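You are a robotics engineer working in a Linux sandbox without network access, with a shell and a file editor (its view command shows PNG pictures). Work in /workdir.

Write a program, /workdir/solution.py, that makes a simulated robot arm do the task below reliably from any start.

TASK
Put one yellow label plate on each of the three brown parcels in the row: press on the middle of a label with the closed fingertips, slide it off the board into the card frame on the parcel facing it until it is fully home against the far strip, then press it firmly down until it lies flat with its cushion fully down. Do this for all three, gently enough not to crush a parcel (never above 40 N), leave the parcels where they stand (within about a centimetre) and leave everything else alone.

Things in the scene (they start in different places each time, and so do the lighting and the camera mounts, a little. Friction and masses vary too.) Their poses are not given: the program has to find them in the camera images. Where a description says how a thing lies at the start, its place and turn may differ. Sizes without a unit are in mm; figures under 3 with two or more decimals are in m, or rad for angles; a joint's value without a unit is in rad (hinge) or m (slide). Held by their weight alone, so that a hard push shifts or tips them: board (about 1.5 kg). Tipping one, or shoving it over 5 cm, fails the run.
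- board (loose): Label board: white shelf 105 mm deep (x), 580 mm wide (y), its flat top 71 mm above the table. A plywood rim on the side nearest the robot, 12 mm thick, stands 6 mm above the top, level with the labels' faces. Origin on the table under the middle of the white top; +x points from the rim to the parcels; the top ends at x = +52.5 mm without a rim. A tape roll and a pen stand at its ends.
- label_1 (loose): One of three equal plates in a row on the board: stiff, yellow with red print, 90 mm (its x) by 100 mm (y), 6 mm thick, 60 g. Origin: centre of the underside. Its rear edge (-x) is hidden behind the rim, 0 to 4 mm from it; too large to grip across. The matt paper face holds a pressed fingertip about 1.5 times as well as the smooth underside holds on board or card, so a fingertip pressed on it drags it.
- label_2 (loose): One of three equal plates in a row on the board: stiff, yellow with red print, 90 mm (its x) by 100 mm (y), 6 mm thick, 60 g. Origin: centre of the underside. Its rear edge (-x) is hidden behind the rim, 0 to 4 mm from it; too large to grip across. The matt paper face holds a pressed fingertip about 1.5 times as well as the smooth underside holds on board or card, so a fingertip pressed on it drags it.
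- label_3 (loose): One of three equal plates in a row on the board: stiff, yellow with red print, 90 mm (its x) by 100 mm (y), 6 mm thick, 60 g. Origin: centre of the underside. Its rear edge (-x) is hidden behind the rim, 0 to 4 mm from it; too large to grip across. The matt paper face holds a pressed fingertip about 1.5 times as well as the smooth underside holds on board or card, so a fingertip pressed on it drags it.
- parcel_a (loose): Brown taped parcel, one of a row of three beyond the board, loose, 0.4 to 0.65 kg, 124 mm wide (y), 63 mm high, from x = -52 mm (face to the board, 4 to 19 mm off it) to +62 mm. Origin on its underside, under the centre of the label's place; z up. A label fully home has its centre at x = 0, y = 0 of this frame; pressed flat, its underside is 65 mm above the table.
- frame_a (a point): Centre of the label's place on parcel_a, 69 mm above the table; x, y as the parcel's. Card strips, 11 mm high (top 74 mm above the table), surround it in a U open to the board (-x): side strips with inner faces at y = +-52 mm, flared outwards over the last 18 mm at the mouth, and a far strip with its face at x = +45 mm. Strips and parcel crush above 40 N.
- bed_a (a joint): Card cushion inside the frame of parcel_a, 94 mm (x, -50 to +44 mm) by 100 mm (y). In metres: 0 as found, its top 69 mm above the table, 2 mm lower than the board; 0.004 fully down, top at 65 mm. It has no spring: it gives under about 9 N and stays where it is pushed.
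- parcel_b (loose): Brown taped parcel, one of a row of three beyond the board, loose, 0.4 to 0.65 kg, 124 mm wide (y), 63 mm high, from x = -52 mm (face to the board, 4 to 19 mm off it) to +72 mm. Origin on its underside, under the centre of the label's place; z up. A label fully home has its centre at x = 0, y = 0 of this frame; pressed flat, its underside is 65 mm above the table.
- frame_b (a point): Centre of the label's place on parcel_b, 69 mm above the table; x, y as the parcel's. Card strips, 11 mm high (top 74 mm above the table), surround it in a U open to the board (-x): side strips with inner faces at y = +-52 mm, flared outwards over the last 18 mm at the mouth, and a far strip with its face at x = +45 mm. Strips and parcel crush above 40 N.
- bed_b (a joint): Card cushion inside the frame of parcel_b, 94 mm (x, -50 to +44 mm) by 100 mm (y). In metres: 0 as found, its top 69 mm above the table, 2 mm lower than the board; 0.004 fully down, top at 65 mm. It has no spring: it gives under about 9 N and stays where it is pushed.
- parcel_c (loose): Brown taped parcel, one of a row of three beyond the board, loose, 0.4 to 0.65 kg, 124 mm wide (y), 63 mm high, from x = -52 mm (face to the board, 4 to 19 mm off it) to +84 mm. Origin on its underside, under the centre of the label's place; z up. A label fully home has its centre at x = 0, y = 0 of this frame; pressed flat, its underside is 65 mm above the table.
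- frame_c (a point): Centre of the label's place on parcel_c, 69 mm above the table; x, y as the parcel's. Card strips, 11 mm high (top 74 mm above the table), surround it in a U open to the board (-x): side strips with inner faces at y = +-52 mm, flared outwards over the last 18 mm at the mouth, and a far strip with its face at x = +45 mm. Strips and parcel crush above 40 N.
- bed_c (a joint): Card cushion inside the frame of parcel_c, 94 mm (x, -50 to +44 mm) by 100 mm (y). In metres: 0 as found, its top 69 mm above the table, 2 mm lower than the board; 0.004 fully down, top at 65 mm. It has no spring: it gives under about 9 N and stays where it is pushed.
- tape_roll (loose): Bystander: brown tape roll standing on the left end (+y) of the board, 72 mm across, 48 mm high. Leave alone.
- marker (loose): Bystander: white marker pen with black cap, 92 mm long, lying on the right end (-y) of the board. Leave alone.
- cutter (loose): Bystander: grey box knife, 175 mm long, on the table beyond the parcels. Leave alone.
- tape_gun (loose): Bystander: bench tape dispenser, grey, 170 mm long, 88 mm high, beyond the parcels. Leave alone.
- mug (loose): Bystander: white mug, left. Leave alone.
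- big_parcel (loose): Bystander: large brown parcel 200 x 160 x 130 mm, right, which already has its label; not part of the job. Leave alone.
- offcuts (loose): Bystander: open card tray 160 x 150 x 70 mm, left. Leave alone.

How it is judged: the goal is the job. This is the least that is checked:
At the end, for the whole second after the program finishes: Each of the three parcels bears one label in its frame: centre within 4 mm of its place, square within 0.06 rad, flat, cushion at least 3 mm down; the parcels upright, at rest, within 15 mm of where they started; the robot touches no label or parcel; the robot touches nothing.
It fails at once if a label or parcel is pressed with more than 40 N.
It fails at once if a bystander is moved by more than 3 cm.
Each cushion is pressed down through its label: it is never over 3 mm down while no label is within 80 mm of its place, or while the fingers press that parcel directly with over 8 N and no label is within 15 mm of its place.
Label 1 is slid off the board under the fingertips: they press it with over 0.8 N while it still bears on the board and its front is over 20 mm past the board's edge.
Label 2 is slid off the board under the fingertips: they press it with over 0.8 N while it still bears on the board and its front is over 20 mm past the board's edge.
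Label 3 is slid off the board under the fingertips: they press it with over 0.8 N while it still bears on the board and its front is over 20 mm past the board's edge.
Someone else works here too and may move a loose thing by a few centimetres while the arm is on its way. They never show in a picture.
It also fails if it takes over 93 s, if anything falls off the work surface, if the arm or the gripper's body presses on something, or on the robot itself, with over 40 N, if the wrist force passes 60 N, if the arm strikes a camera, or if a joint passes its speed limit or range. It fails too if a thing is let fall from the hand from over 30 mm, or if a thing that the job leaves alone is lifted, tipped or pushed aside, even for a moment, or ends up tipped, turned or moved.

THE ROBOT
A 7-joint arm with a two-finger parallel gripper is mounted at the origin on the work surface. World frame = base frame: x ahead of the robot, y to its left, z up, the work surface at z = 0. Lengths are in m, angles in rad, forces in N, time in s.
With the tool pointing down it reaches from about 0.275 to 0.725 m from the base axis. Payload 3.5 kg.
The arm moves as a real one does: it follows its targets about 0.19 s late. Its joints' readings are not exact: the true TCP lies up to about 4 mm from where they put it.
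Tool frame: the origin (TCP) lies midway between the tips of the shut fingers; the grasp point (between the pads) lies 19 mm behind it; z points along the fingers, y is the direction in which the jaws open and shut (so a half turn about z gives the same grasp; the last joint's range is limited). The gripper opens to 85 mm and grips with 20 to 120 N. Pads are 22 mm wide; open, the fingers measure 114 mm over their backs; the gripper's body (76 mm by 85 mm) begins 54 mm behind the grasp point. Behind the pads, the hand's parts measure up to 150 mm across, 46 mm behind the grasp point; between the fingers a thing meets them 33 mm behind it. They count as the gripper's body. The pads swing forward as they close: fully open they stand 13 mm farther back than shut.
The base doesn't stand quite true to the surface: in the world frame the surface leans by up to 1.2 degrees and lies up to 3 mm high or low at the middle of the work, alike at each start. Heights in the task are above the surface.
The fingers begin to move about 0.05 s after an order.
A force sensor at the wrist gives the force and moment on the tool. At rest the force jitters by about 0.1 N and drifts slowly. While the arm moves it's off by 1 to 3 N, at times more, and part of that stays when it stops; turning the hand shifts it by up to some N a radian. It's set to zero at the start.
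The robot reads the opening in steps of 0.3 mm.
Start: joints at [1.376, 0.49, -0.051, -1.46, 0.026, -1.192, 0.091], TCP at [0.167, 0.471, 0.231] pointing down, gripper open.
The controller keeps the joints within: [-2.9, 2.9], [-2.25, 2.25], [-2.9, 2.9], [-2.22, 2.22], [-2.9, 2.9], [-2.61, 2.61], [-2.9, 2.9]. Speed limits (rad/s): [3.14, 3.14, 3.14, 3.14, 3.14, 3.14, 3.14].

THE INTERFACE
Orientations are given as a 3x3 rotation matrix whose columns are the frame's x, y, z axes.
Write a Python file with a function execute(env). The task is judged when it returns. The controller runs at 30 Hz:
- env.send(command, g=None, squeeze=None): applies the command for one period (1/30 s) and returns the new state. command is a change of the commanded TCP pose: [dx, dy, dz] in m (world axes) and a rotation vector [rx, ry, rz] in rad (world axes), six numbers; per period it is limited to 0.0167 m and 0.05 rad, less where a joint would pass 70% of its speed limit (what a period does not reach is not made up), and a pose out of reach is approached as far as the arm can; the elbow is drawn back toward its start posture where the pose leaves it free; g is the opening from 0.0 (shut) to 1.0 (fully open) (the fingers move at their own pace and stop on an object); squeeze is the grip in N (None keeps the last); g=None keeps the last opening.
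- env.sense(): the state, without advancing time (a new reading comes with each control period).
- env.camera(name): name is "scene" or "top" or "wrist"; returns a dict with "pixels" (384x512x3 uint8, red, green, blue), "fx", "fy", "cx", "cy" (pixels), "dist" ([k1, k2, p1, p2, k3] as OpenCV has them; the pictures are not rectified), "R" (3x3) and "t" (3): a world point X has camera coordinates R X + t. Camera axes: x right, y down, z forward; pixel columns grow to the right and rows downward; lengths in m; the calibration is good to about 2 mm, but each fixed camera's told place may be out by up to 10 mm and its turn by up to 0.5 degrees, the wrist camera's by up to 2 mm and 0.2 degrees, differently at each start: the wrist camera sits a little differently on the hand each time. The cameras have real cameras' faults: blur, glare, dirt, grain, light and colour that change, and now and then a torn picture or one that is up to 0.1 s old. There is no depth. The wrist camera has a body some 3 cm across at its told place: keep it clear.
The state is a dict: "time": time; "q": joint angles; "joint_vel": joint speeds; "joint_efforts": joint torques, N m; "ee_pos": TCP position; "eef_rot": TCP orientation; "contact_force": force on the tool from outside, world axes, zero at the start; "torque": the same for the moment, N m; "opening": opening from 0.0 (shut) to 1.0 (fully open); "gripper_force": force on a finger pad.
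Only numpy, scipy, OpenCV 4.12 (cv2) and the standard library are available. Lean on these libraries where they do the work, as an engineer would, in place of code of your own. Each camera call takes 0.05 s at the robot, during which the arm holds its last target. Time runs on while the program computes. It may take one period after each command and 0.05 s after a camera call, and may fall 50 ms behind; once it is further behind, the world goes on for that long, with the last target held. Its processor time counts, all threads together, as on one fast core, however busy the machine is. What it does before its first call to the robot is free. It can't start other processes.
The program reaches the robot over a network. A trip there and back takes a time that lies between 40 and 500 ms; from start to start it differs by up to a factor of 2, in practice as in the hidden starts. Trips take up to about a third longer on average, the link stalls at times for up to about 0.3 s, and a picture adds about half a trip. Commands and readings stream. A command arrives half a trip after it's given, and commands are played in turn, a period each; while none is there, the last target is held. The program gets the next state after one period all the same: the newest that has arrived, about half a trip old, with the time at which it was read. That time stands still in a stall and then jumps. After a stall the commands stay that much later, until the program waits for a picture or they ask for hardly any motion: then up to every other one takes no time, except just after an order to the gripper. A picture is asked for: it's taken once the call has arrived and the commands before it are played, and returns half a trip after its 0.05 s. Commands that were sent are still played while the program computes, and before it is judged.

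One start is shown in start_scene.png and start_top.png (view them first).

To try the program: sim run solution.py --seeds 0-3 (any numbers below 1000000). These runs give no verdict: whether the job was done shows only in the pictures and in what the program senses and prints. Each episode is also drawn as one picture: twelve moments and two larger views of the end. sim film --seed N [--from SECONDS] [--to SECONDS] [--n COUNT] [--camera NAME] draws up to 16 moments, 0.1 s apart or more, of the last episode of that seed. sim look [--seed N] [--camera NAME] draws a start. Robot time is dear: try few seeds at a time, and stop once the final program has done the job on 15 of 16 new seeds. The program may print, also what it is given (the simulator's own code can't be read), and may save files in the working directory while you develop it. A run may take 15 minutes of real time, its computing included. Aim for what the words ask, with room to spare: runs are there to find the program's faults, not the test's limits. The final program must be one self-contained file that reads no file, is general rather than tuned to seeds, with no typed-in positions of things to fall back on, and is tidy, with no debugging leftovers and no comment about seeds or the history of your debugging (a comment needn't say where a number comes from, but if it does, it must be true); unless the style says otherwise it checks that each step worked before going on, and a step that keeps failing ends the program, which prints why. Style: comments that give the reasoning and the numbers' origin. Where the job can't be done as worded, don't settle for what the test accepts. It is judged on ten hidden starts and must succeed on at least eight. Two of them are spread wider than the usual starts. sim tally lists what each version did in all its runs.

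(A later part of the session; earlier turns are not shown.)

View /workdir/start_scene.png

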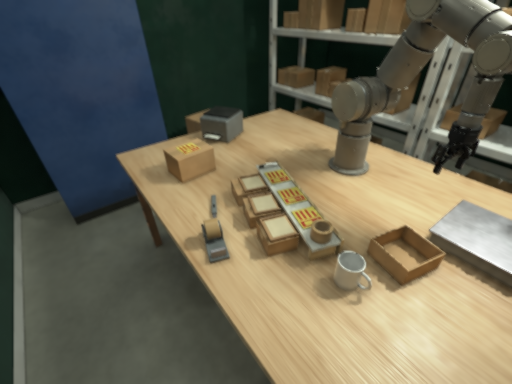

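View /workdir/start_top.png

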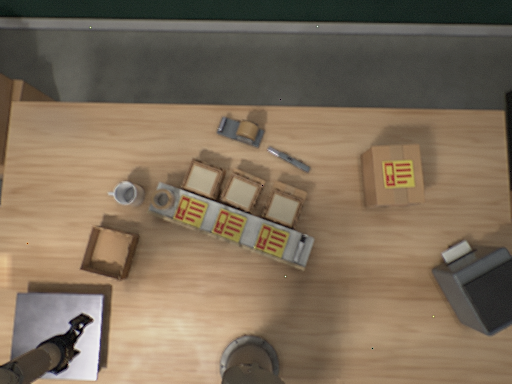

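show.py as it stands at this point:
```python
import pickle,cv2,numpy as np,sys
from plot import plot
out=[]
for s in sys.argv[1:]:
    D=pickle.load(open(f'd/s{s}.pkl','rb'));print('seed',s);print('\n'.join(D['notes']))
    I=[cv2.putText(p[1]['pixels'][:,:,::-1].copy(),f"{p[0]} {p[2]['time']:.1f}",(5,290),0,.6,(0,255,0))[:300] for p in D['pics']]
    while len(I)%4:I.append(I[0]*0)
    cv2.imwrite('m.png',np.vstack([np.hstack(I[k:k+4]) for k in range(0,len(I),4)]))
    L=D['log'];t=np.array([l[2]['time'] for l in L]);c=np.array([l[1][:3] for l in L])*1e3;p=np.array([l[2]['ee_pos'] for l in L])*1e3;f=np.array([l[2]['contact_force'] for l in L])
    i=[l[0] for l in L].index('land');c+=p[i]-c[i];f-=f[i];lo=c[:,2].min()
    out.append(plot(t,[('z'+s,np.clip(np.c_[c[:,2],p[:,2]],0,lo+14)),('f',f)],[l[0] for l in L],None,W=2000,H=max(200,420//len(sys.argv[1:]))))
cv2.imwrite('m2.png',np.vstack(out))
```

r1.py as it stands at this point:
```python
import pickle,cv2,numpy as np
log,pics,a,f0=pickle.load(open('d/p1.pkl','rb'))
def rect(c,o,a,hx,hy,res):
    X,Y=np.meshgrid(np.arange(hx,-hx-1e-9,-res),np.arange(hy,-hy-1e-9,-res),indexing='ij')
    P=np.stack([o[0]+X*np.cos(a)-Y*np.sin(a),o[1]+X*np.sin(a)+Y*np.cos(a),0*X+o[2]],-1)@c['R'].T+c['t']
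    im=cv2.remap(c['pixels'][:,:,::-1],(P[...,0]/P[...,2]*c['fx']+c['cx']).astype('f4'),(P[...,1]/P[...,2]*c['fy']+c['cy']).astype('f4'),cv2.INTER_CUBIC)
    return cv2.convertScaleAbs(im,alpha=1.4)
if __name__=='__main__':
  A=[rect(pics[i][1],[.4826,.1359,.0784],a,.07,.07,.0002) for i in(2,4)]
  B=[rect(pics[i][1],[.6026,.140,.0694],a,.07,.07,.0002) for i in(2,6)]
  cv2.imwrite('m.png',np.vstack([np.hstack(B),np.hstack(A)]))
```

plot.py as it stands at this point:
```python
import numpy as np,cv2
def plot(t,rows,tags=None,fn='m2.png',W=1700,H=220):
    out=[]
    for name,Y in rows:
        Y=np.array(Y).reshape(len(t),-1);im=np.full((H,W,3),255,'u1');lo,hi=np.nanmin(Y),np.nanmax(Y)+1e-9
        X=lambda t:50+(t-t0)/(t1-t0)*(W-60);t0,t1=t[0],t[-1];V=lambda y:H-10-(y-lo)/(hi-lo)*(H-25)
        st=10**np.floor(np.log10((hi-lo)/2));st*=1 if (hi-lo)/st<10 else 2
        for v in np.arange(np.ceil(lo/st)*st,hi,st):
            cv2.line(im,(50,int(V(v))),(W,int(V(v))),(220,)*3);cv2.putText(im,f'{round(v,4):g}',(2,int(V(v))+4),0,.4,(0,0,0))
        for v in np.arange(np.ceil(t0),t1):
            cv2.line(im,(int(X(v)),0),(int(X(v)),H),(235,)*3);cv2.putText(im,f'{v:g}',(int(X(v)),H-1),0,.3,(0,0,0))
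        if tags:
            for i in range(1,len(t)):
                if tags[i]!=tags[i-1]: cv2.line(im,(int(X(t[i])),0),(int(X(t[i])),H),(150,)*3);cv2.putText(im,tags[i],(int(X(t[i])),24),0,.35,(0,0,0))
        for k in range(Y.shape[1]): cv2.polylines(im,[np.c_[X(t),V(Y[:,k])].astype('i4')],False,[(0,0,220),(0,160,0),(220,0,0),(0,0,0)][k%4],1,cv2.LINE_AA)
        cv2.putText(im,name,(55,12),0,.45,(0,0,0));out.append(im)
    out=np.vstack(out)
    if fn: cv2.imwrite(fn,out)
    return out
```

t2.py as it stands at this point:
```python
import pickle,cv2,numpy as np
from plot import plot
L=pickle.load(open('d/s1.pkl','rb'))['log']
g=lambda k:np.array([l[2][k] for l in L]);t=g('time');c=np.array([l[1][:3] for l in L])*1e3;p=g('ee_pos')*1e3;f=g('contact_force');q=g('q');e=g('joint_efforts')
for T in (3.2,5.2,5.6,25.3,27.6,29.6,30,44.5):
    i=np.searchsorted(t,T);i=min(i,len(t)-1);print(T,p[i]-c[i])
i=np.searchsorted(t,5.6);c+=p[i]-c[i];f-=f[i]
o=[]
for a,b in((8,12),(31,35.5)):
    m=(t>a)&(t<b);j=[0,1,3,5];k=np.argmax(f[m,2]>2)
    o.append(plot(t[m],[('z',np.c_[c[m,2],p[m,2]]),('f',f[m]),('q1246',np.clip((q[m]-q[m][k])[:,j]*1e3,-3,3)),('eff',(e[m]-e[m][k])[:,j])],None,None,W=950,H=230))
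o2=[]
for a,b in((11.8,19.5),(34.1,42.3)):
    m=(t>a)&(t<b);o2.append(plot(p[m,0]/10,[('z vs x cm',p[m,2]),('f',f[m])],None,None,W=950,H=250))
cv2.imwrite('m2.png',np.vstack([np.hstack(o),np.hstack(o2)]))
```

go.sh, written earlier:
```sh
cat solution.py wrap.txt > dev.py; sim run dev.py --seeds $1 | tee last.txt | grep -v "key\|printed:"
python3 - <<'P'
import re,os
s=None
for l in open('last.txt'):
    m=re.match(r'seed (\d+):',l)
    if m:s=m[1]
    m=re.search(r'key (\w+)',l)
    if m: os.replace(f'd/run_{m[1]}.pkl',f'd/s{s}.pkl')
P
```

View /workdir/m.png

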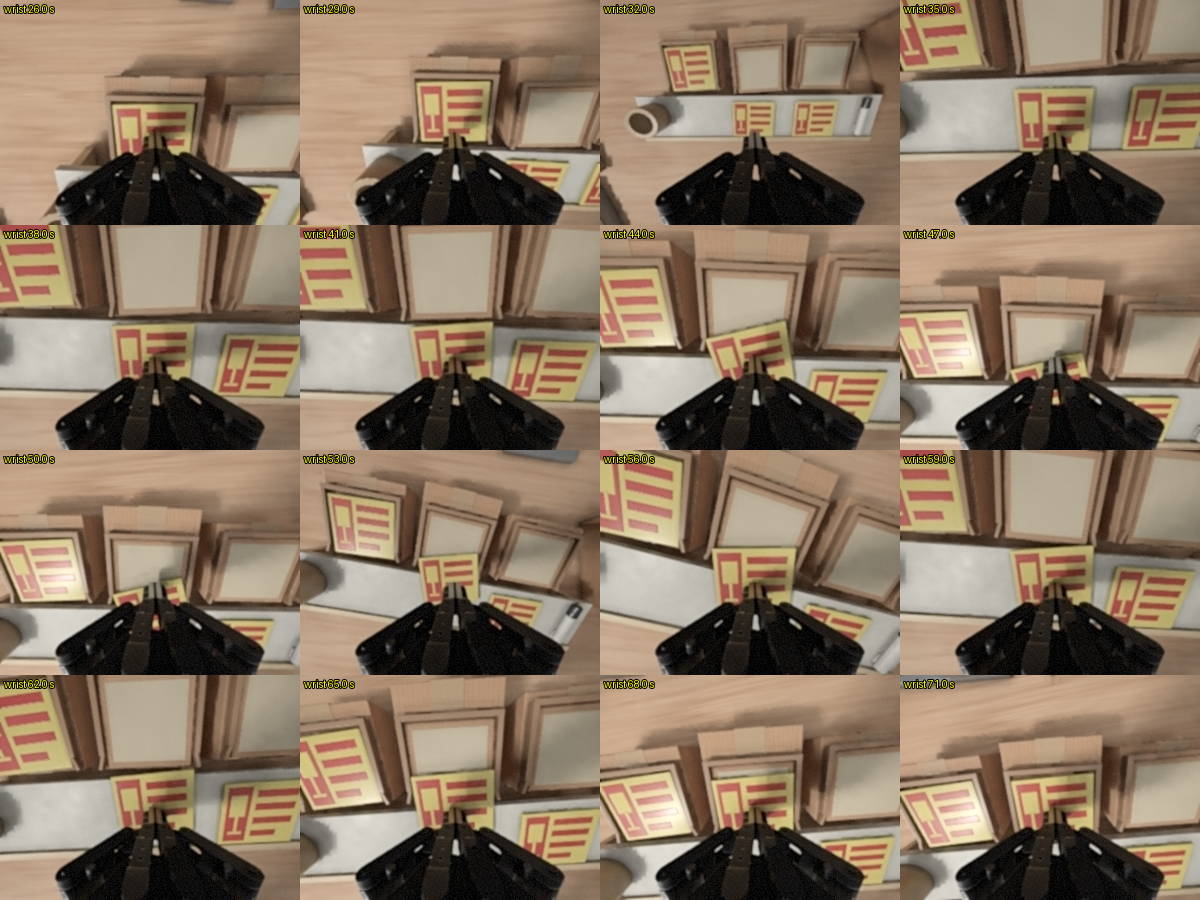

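```bash
cd /workdir; python3 - <<'E'
w=open('wrap.txt').read()
w=w.replace("        st=s.e.send(c,**k);","        assert s.e.sense()['time']<_STOP\n        st=s.e.send(c,**k);").replace("_tag=['']","_tag=[''];_STOP=48")
open('wrap.txt','w').write(w)
E
bash go.sh 0 | head -4; sed -i 's/_STOP=48/_STOP=91.5/' wrap.txt; python3 show.py 0
python3 - <<'E'
import pickle,cv2,numpy as np
from r1 import rect
D=pickle.load(open('d/s0.pkl','rb'));P=[p for p in D['pics'] if p[2]['time']>33][:-1][-4:]
s=[p for p in P if p[0]=='line_up'][-1][2];a=np.arctan2(s['eef_rot'][1,0],s['eef_rot'][0,0]);o=s['ee_pos']+[.07*np.cos(a),.07*np.sin(a),-.004]
I=[rect(p[1],o,a,.06,.08,.0002) for p in P]
while len(I)<4:I.append(I[0]*0)
cv2.imwrite('m.png',np.vstack([np.hstack(I[:2]),np.hstack(I[2:])]))
E
```

View /workdir/m.png

View /workdir/m2.png

```text
seed 0: stopped at 49.88 s: the program stopped with an error, or used up its computing time (49.88 s, 0.1 s of it while the program computed)
  peaks (forces smoothed over 0.04 s; joint_speed as a share of its limit): {'wrist_N': 21.32, 'joint_speed': 0.27}
    Traceback (most recent call last):
      File "/workdir/dev.py", line 411, in run
seed 0
  4.1 survey     x -122.5 mm, y -5.6 mm, turn -0.040 rad dz 8.0 L [471.7  52.1  78.2 -74.2] F [594.3  53.5  70.2 -34.2] tip [ 33.6   8.9 143.   10.4] lean [0. 0.] rear -103.0 dly 0.37 sc [0.97, 0.97, 0.92]
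 12.0 land       x -117.0 mm, y -5.9 mm, turn -0.042 rad dz 8.0 L [472.1  51.5  79.9 -77.1] F [589.3  53.3  71.9 -34.7] tip [-4.9 -0.1 -0.  -0.1] lean [0. 0.] rear -103.0 dly 0.42 sc [0.9, 0.9, 0.92]
 13.9 line_up    x -99.5 mm, y +1.8 mm, turn -0.020 rad dz 7.7 L [489.9  56.7  79.6 -36.5] F [589.4  53.2  71.9 -16.5] tip [-5.3 -0.2 -0.   0.2] lean [-4.4 -1. ] rear -87.7 dly 0.40 sc [0.9, 0.85]
 21.5 cross_edge x -11.9 mm, y +0.7 mm, turn -0.003 rad dz 4.8 L [577.5  54.   76.6 -19.3] F [589.4  53.2  71.9 -16.5] tip [-0.7 -0.3 -0.1  4.5] lean [-11.3  -3.1] rear -1.0 dly 0.41 sc [0.84]
 24.6 push_home  x +0.1 mm, y -0.6 mm, turn +0.011 rad dz 2.6 L [589.5  52.6  74.5  -5.2] F [589.4  53.2  71.9 -16.5] tip [-0.4 -0.2 -0.  -6.9] lean [-11.3  -3.1] rear 10.4 dly 0.41 sc [0.84]
 29.3 press      x +1.0 mm, y -0.6 mm, turn +0.010 rad dz 0.5 L [590.4  52.6  72.4  -6.6] F [589.4  53.2  71.9 -16.5] tip [-24.6   0.4  25.6  -5.4] lean [-11.3  -3.1] rear 11.4 dly 0.42 sc [0.9]
 31.8 survey     x -117.1 mm, y +19.6 mm, turn -0.083 rad dz 8.0 L [463.6 -76.7  79.5 -81. ] F [580.7 -96.1  71.5   2.2] tip [ 30.2   4.3 137.4  18.5] lean [0. 0.] rear -103.0 dly 0.41 sc [0.96, 0.97, 0.93]
 36.4 land       x -115.9 mm, y +20.2 mm, turn -0.089 rad dz 8.0 L [463.9 -77.1  81.2 -80.3] F [579.9 -96.4  73.2   8.4] tip [-5.9 -0.   0.4  0.4] lean [0. 0.] rear -103.0 dly 0.42 sc [0.95, 0.95, 0.95]
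 40.3 line_up    x -100.7 mm, y +0.1 mm, turn +0.033 rad dz 8.1 L [479.3 -97.6  81.3  42.1] F [580.  -96.7  73.2   9.2] tip [ -5.8  -0.7   0.4 -62.6] lean [ 1.1 -1.5] rear -91.7 dly 0.41 sc [0.95, 0.95, 0.94, 0.94]
 49.0 cross_edge x -4.9 mm, y +0.0 mm, turn +0.000 rad dz 5.2 L [575.1 -96.8  78.3   9.2] F [580.  -96.7  73.2   9.2] tip [ -6.5  -1.3   0.4 -63.5] lean [-10.2 -10.6] rear 5.1 dly 0.41 sc []
Traceback (most recent call last):
  File "<stdin>", line 4, in <module>
IndexError: list index out of range
```

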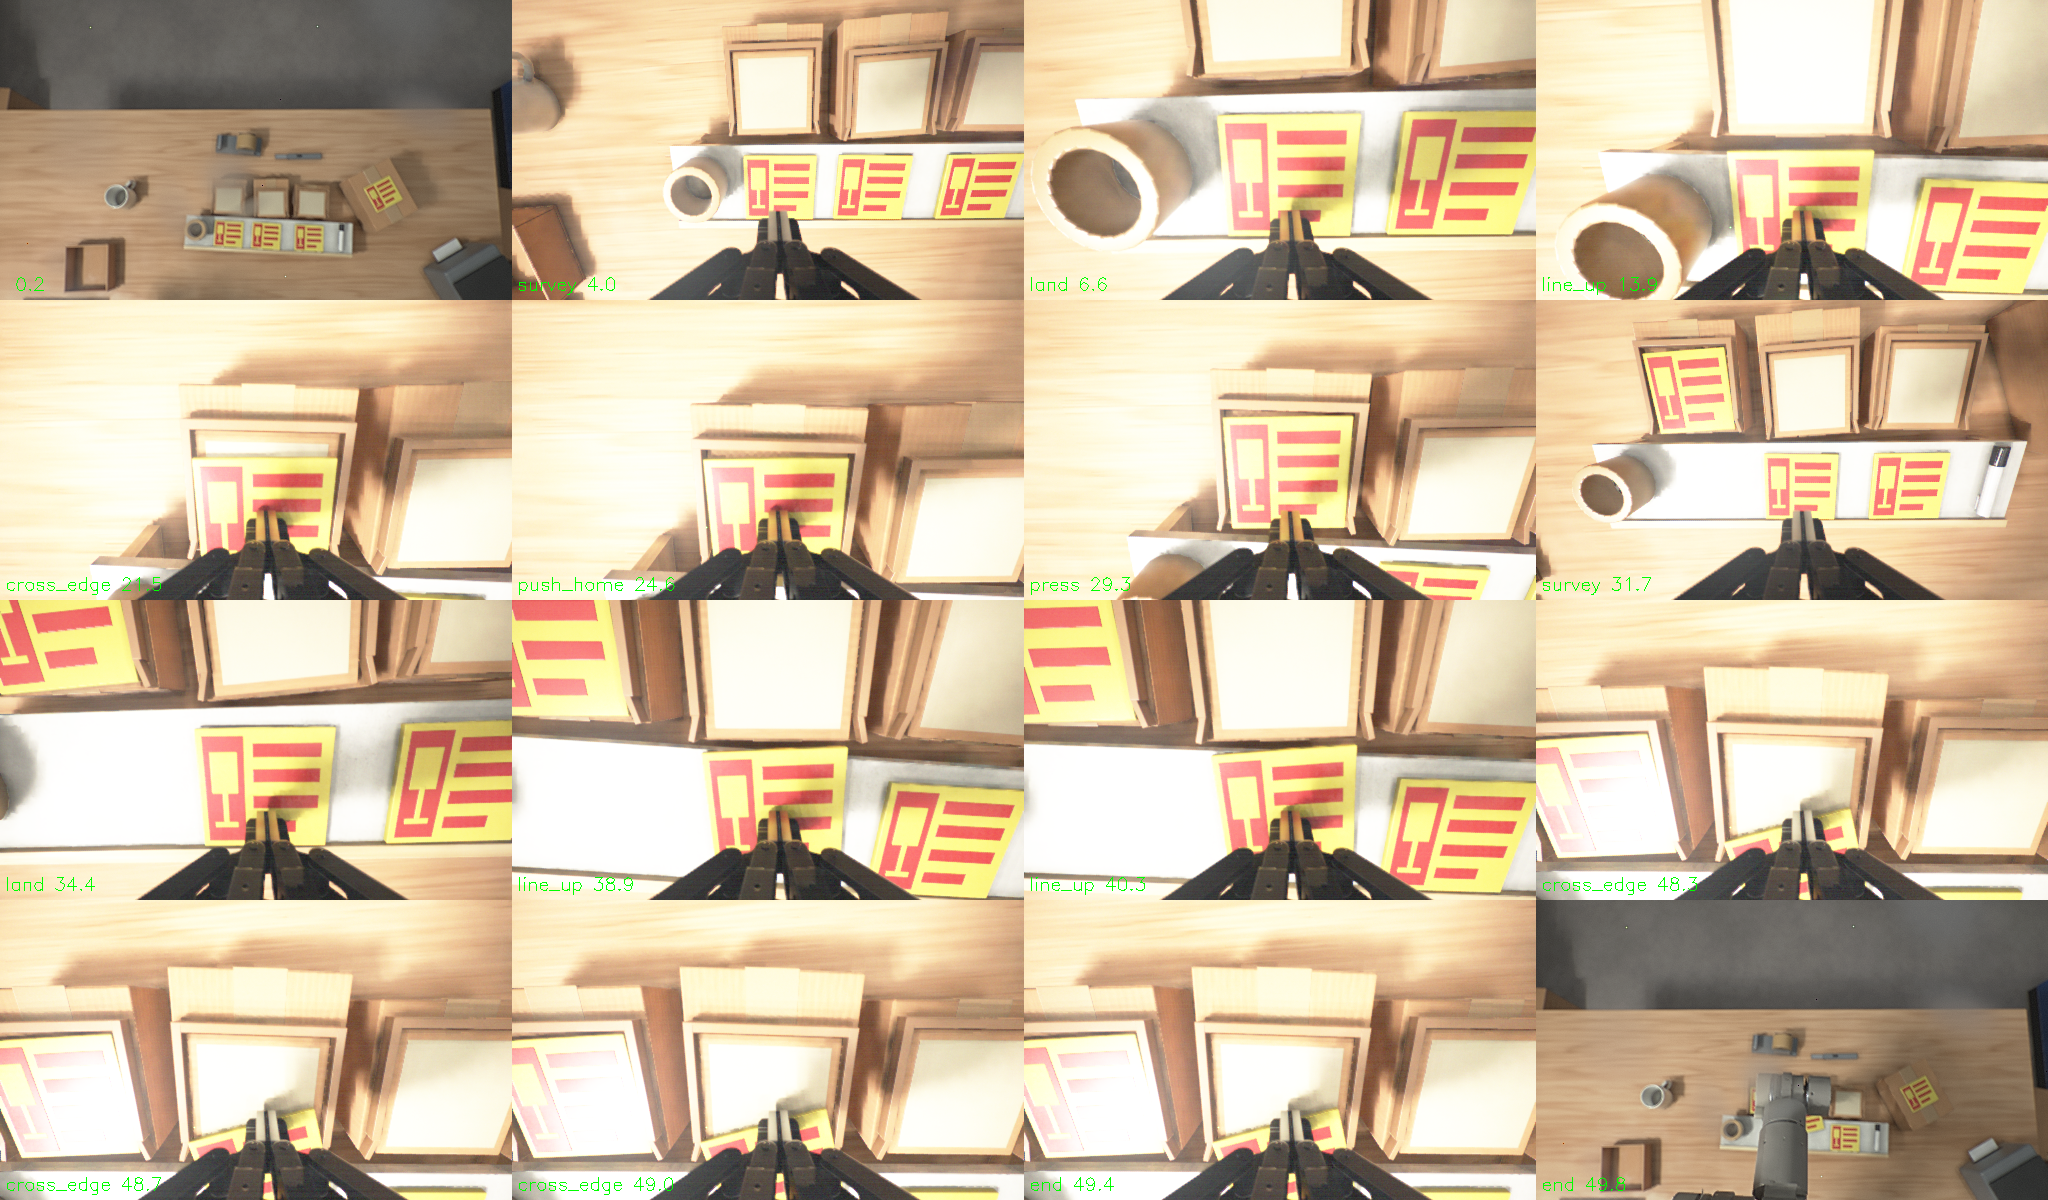

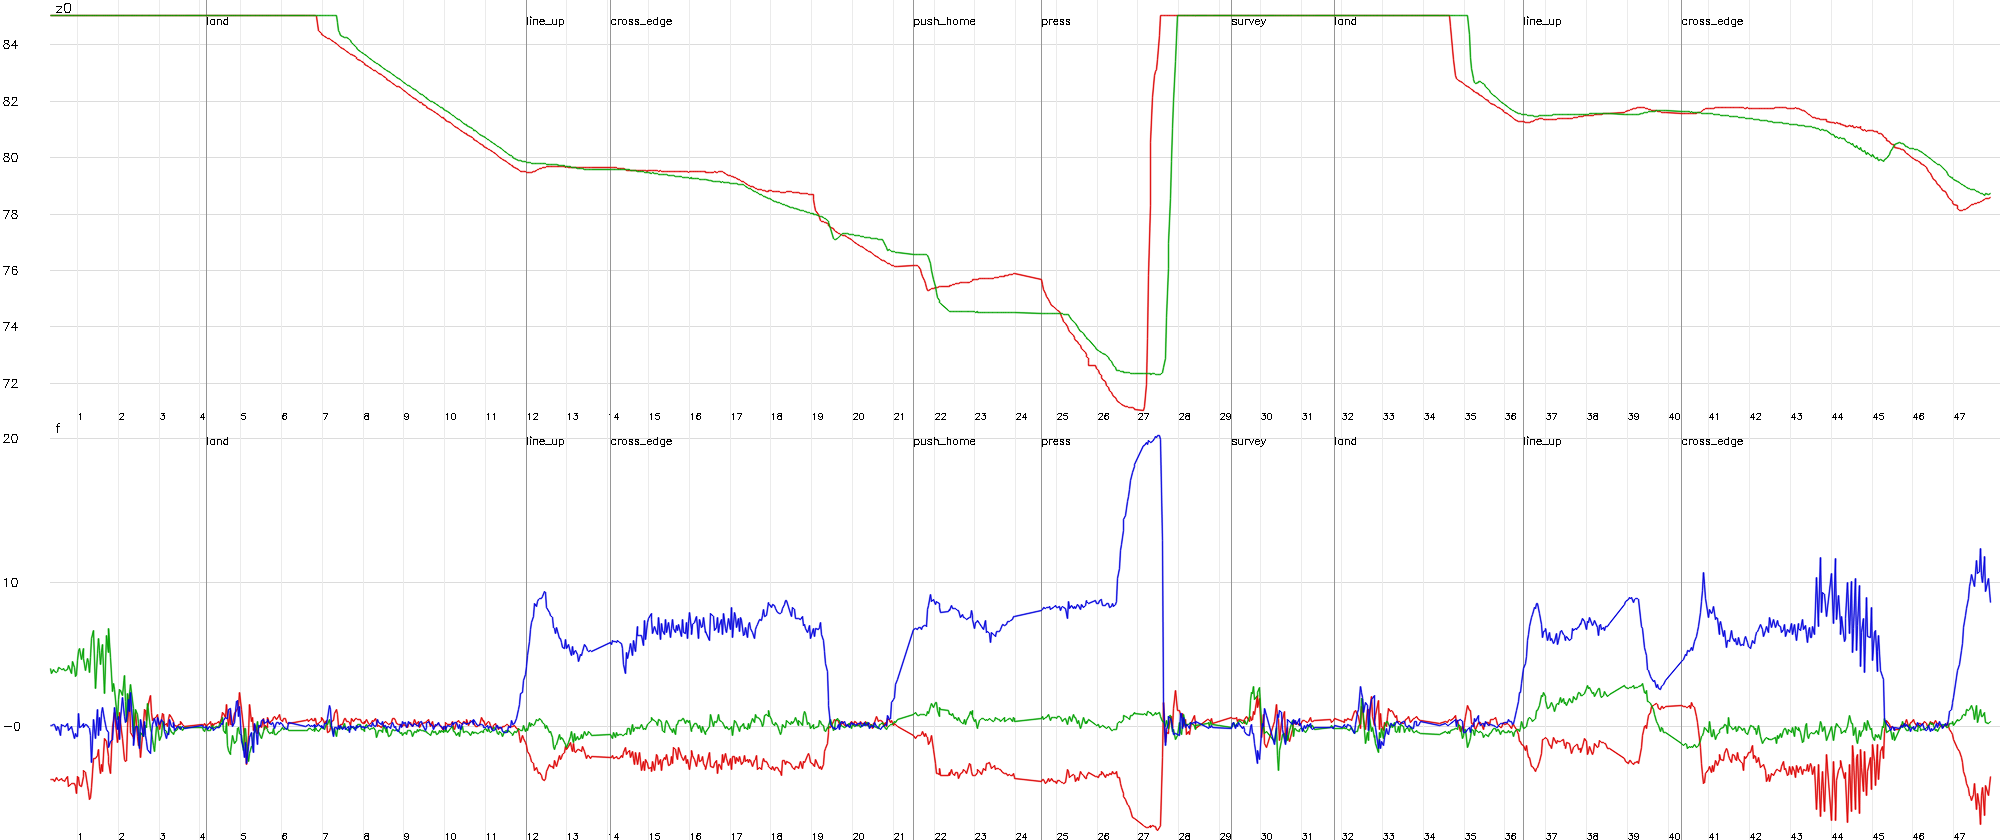

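```bash
cd /workdir; cat > t2.py <<'E'
import pickle,cv2,numpy as np
from plot import plot
o=[]
for s,a,b in((0,13,28),(2,14,25)):
    D=pickle.load(open(f'd/s{s}.pkl','rb'));L=D['log']
    g=lambda k:np.array([l[2][k] for l in L]);t=g('time');c=np.array([l[1][:3] for l in L])*1e3;p=g('ee_pos')*1e3;f=g('contact_force');q=g('q');e=g('joint_efforts');v=g('joint_vel')
    i=[l[0] for l in L].index('land');c+=p[i]-c[i];f-=f[i]
    m=(t>a)&(t<b);j=[0,1,3,5];k=0
    o.append(plot(t[m],[('z',np.c_[c[m,2],p[m,2]]),('xy err',(p-c)[m,:2]),('f',f[m]),('v1246',v[m][:,j]*1e3),('eff',(e[m]-e[m][k])[:,j])],None,None,W=1000,H=230))
cv2.imwrite('m2.png',np.hstack(o))
R=[]
for s,k in((0,2),(0,3),(0,5),(2,3),(2,5)):
    im=pickle.load(open(f'd/s{s}.pkl','rb'))['pics'][k][1]['pixels'][:220,130:400].astype('f4');r,g,b=cv2.split(im)
    R.append(np.vstack([b,np.clip((r-b)/(r+b+10)*500,0,255),np.clip((r-g)/(r+g+10)*1000,0,255)]))
cv2.imwrite('m.png',cv2.resize(np.hstack(R),None,fx=1.4,fy=1.4))
E
python3 t2.py
```

View /workdir/m.png

View /workdir/m2.png

```text
[ WARN:0@0.257] global loadsave.cpp:1063 imwrite_ Unsupported depth image for selected encoder is fallbacked to CV_8U.
```

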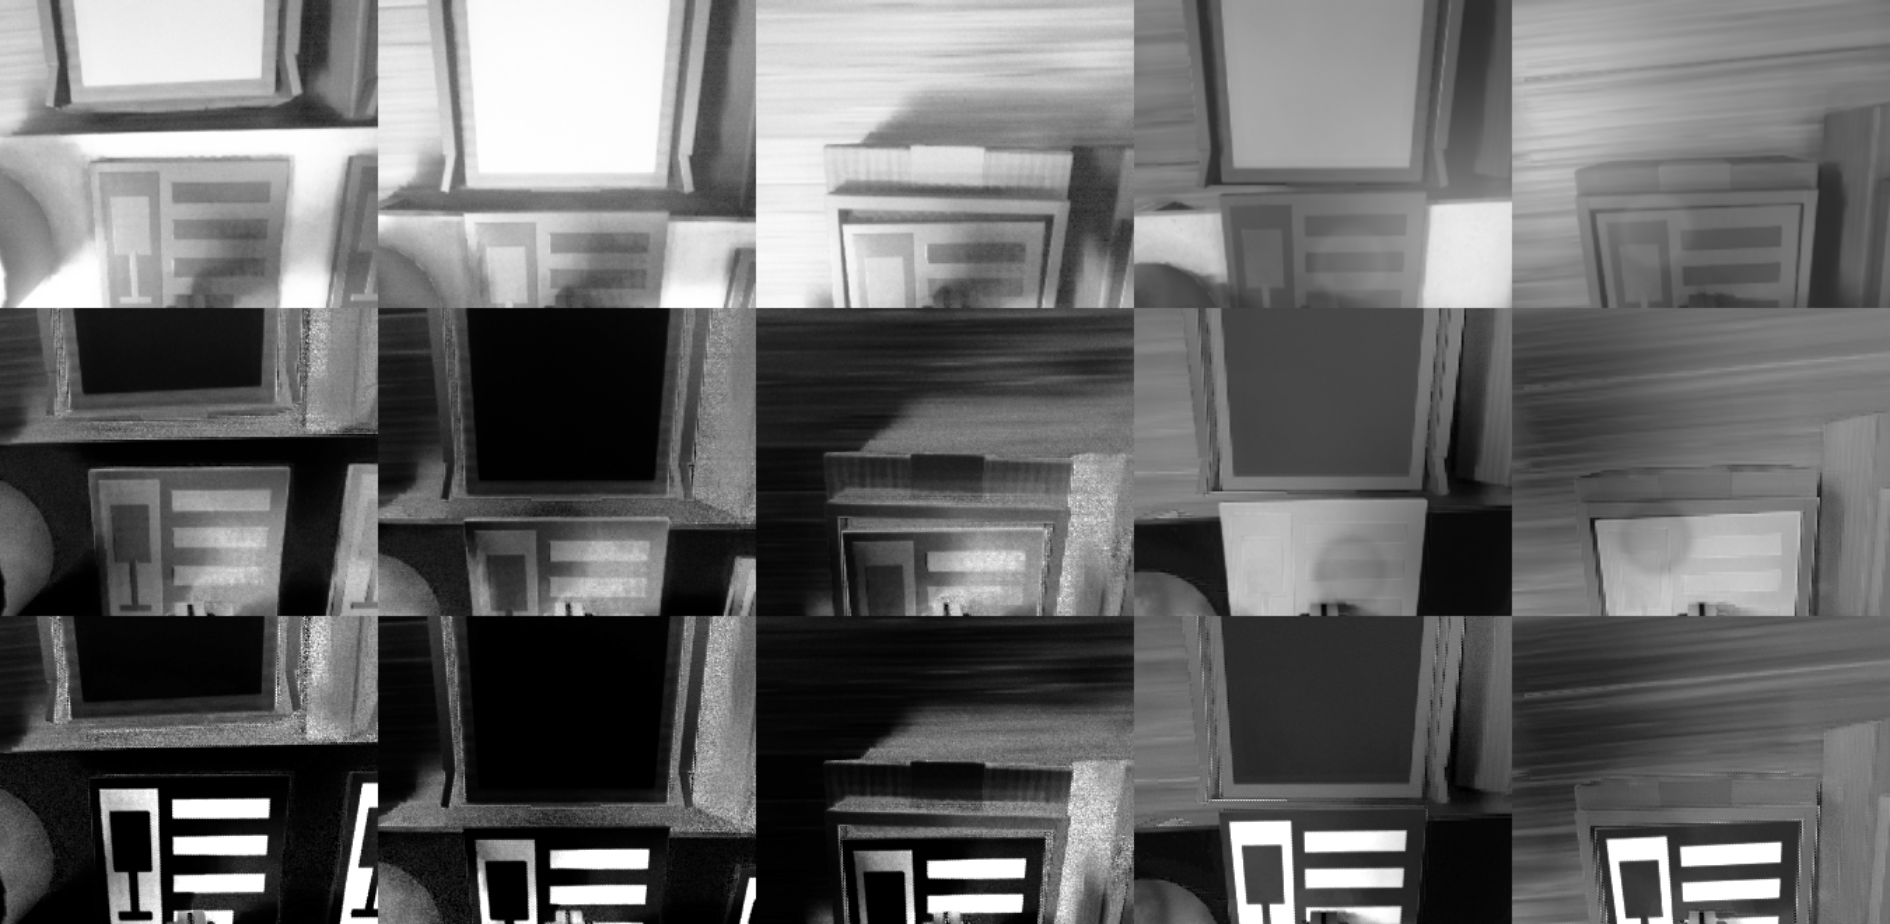

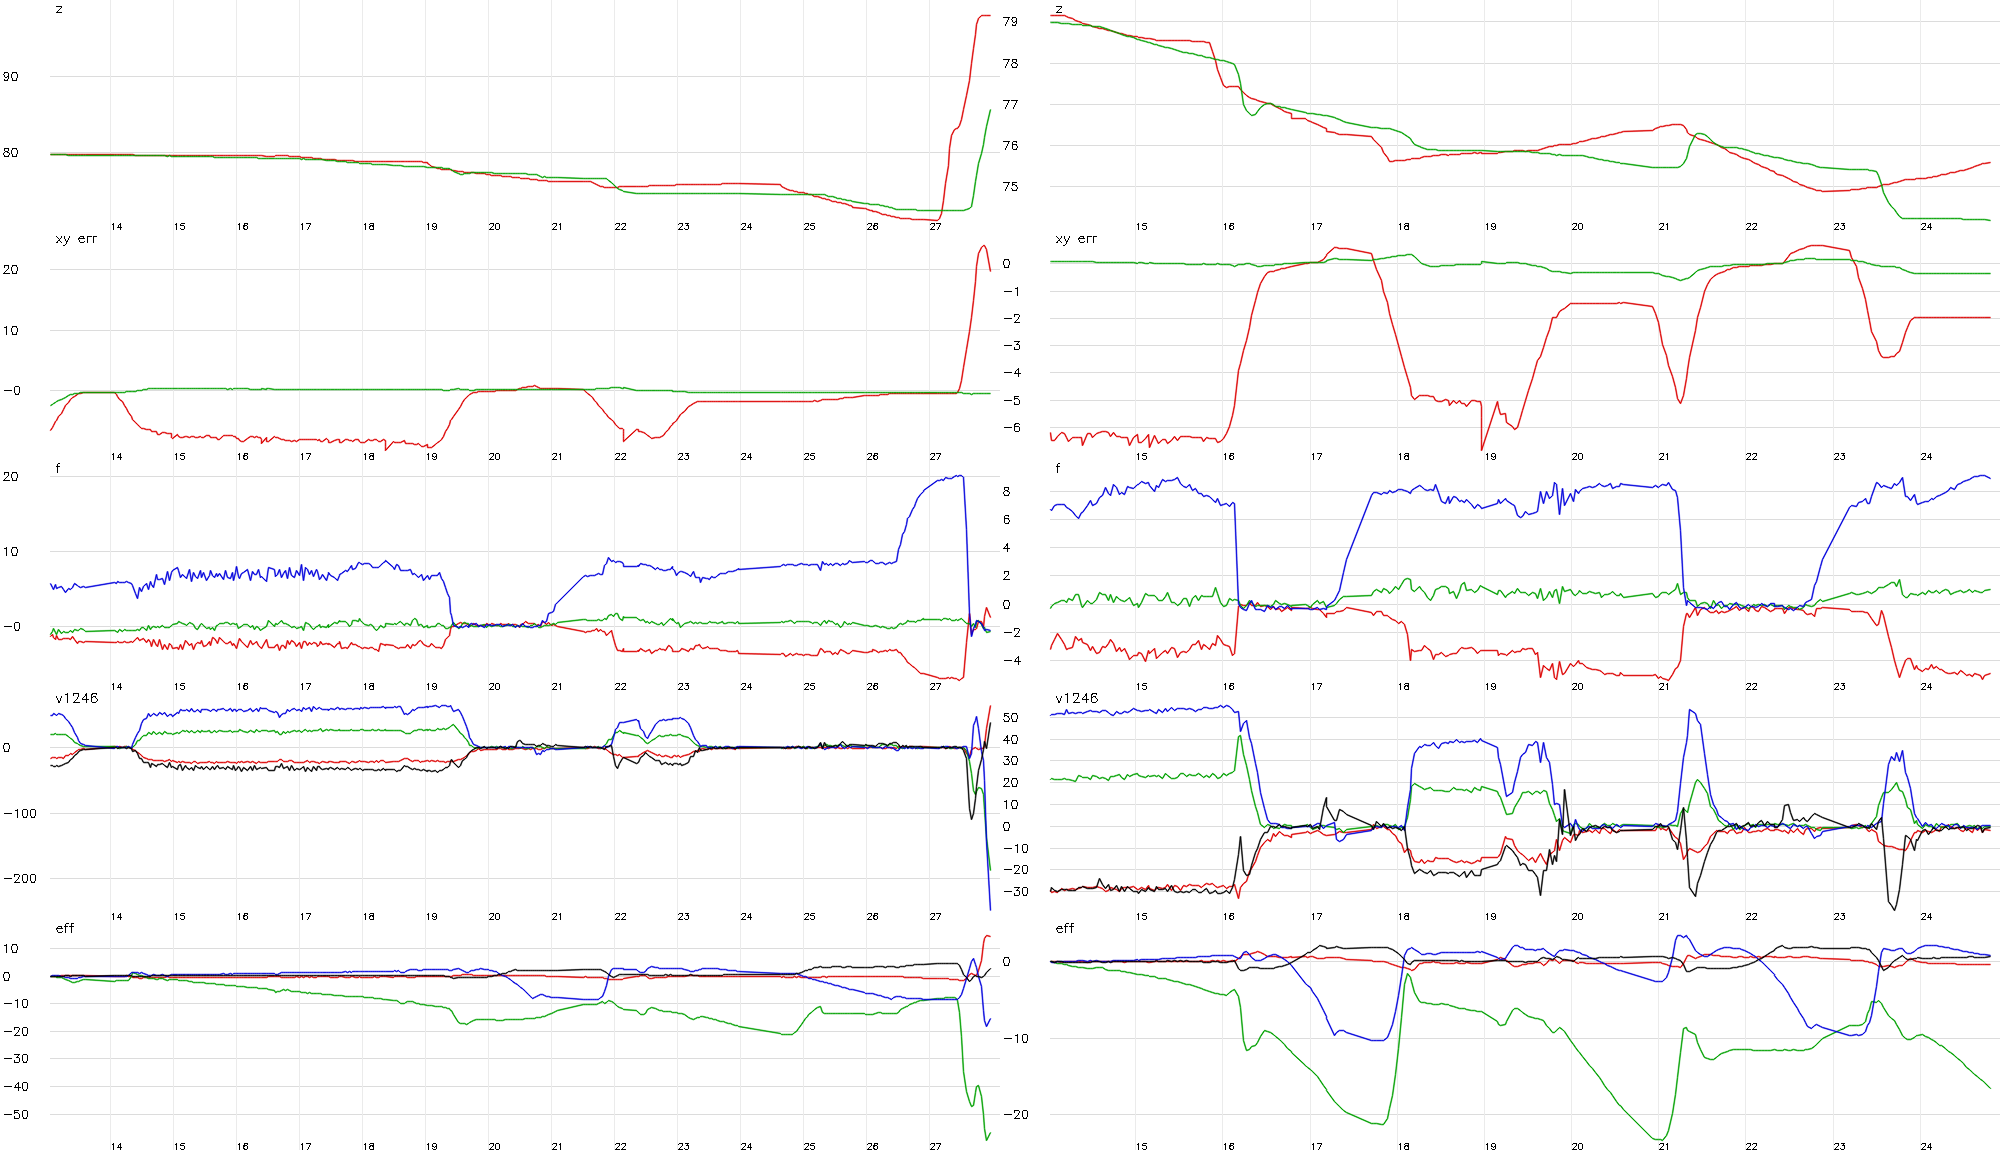

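```bash
cd /workdir; cat > t3.py <<'E'
import pickle,cv2,numpy as np
from plot import plot
from scipy.spatial.transform import Rotation as R
np.set_printoptions(precision=4,suppress=True)
L=pickle.load(open('d/s2.pkl','rb'))['log']
g=lambda k:np.array([l[2][k] for l in L]);t=g('time');C=np.array([l[1] for l in L]);p=g('ee_pos');f=g('contact_force');q=g('q');e=g('joint_efforts');E=g('eef_rot')
import itertools
def fk(sg):
    Rs=[];r=R.identity(len(q))
    for j,ax in enumerate('zyzyzyz'): r=r*R.from_euler(ax,sg[j]*q[:,j]);Rs.append(r)
    return Rs
best=min(((np.std((fk(sg)[-1].inv()*R.from_matrix(E)).as_matrix(),0).max(),sg) for sg in itertools.product((1,),(1,),(1,-1),(1,-1),(1,-1),(1,-1),(1,-1))));print(best)
Rs=fk(best[1]);A=np.concatenate([np.tile(np.eye(3),(len(q),1,1))]+[Rs[j].as_matrix() for j in(2,3,5)],2).reshape(-1,12)
x=np.linalg.lstsq(A,p.ravel(),rcond=None)[0];print(x.reshape(4,3),np.std(A@x-p.ravel()))
i=[l[0] for l in L].index('land')+50;c=C[:,:3]+p[i]-C[i,:3];f-=f[i]
rot=(R.from_matrix(E)*R.from_matrix(E[i]).inv()).as_rotvec()-(C[:,3:]-C[i,3:])
m=(t>6)&(t<25);j=[0,1,3,5]
m2=(t>42.8)&(t<60)
cv2.imwrite('m2.png',np.hstack([plot(t[m],[('err',np.clip((p-c)[m]*1e3,-3,3)),('rot err',np.clip(rot[m]*1e3,-15,15)),('f',f[m]),('eff56',e[m][:,[4,5]]),('eff24',(e[m]-e[m][0])[:,[1,3]]),('q1357',q[m][:,[0,2,4,6]])],None,None,W=1000,H=200) for m in (m,m2)]))
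E
python3 t3.py
```

View /workdir/m2.png

```text
(np.float64(8.638750053343515e-15), (1, 1, 1, -1, 1, -1, 1))
[[ 0.0013 -0.0041 -0.3107]
 [-0.0235 -0.0067  0.4743]
 [ 0.0399 -0.0067  0.3411]
 [ 0.0103 -0.0406 -0.2755]] 0.0028432624994641814
```

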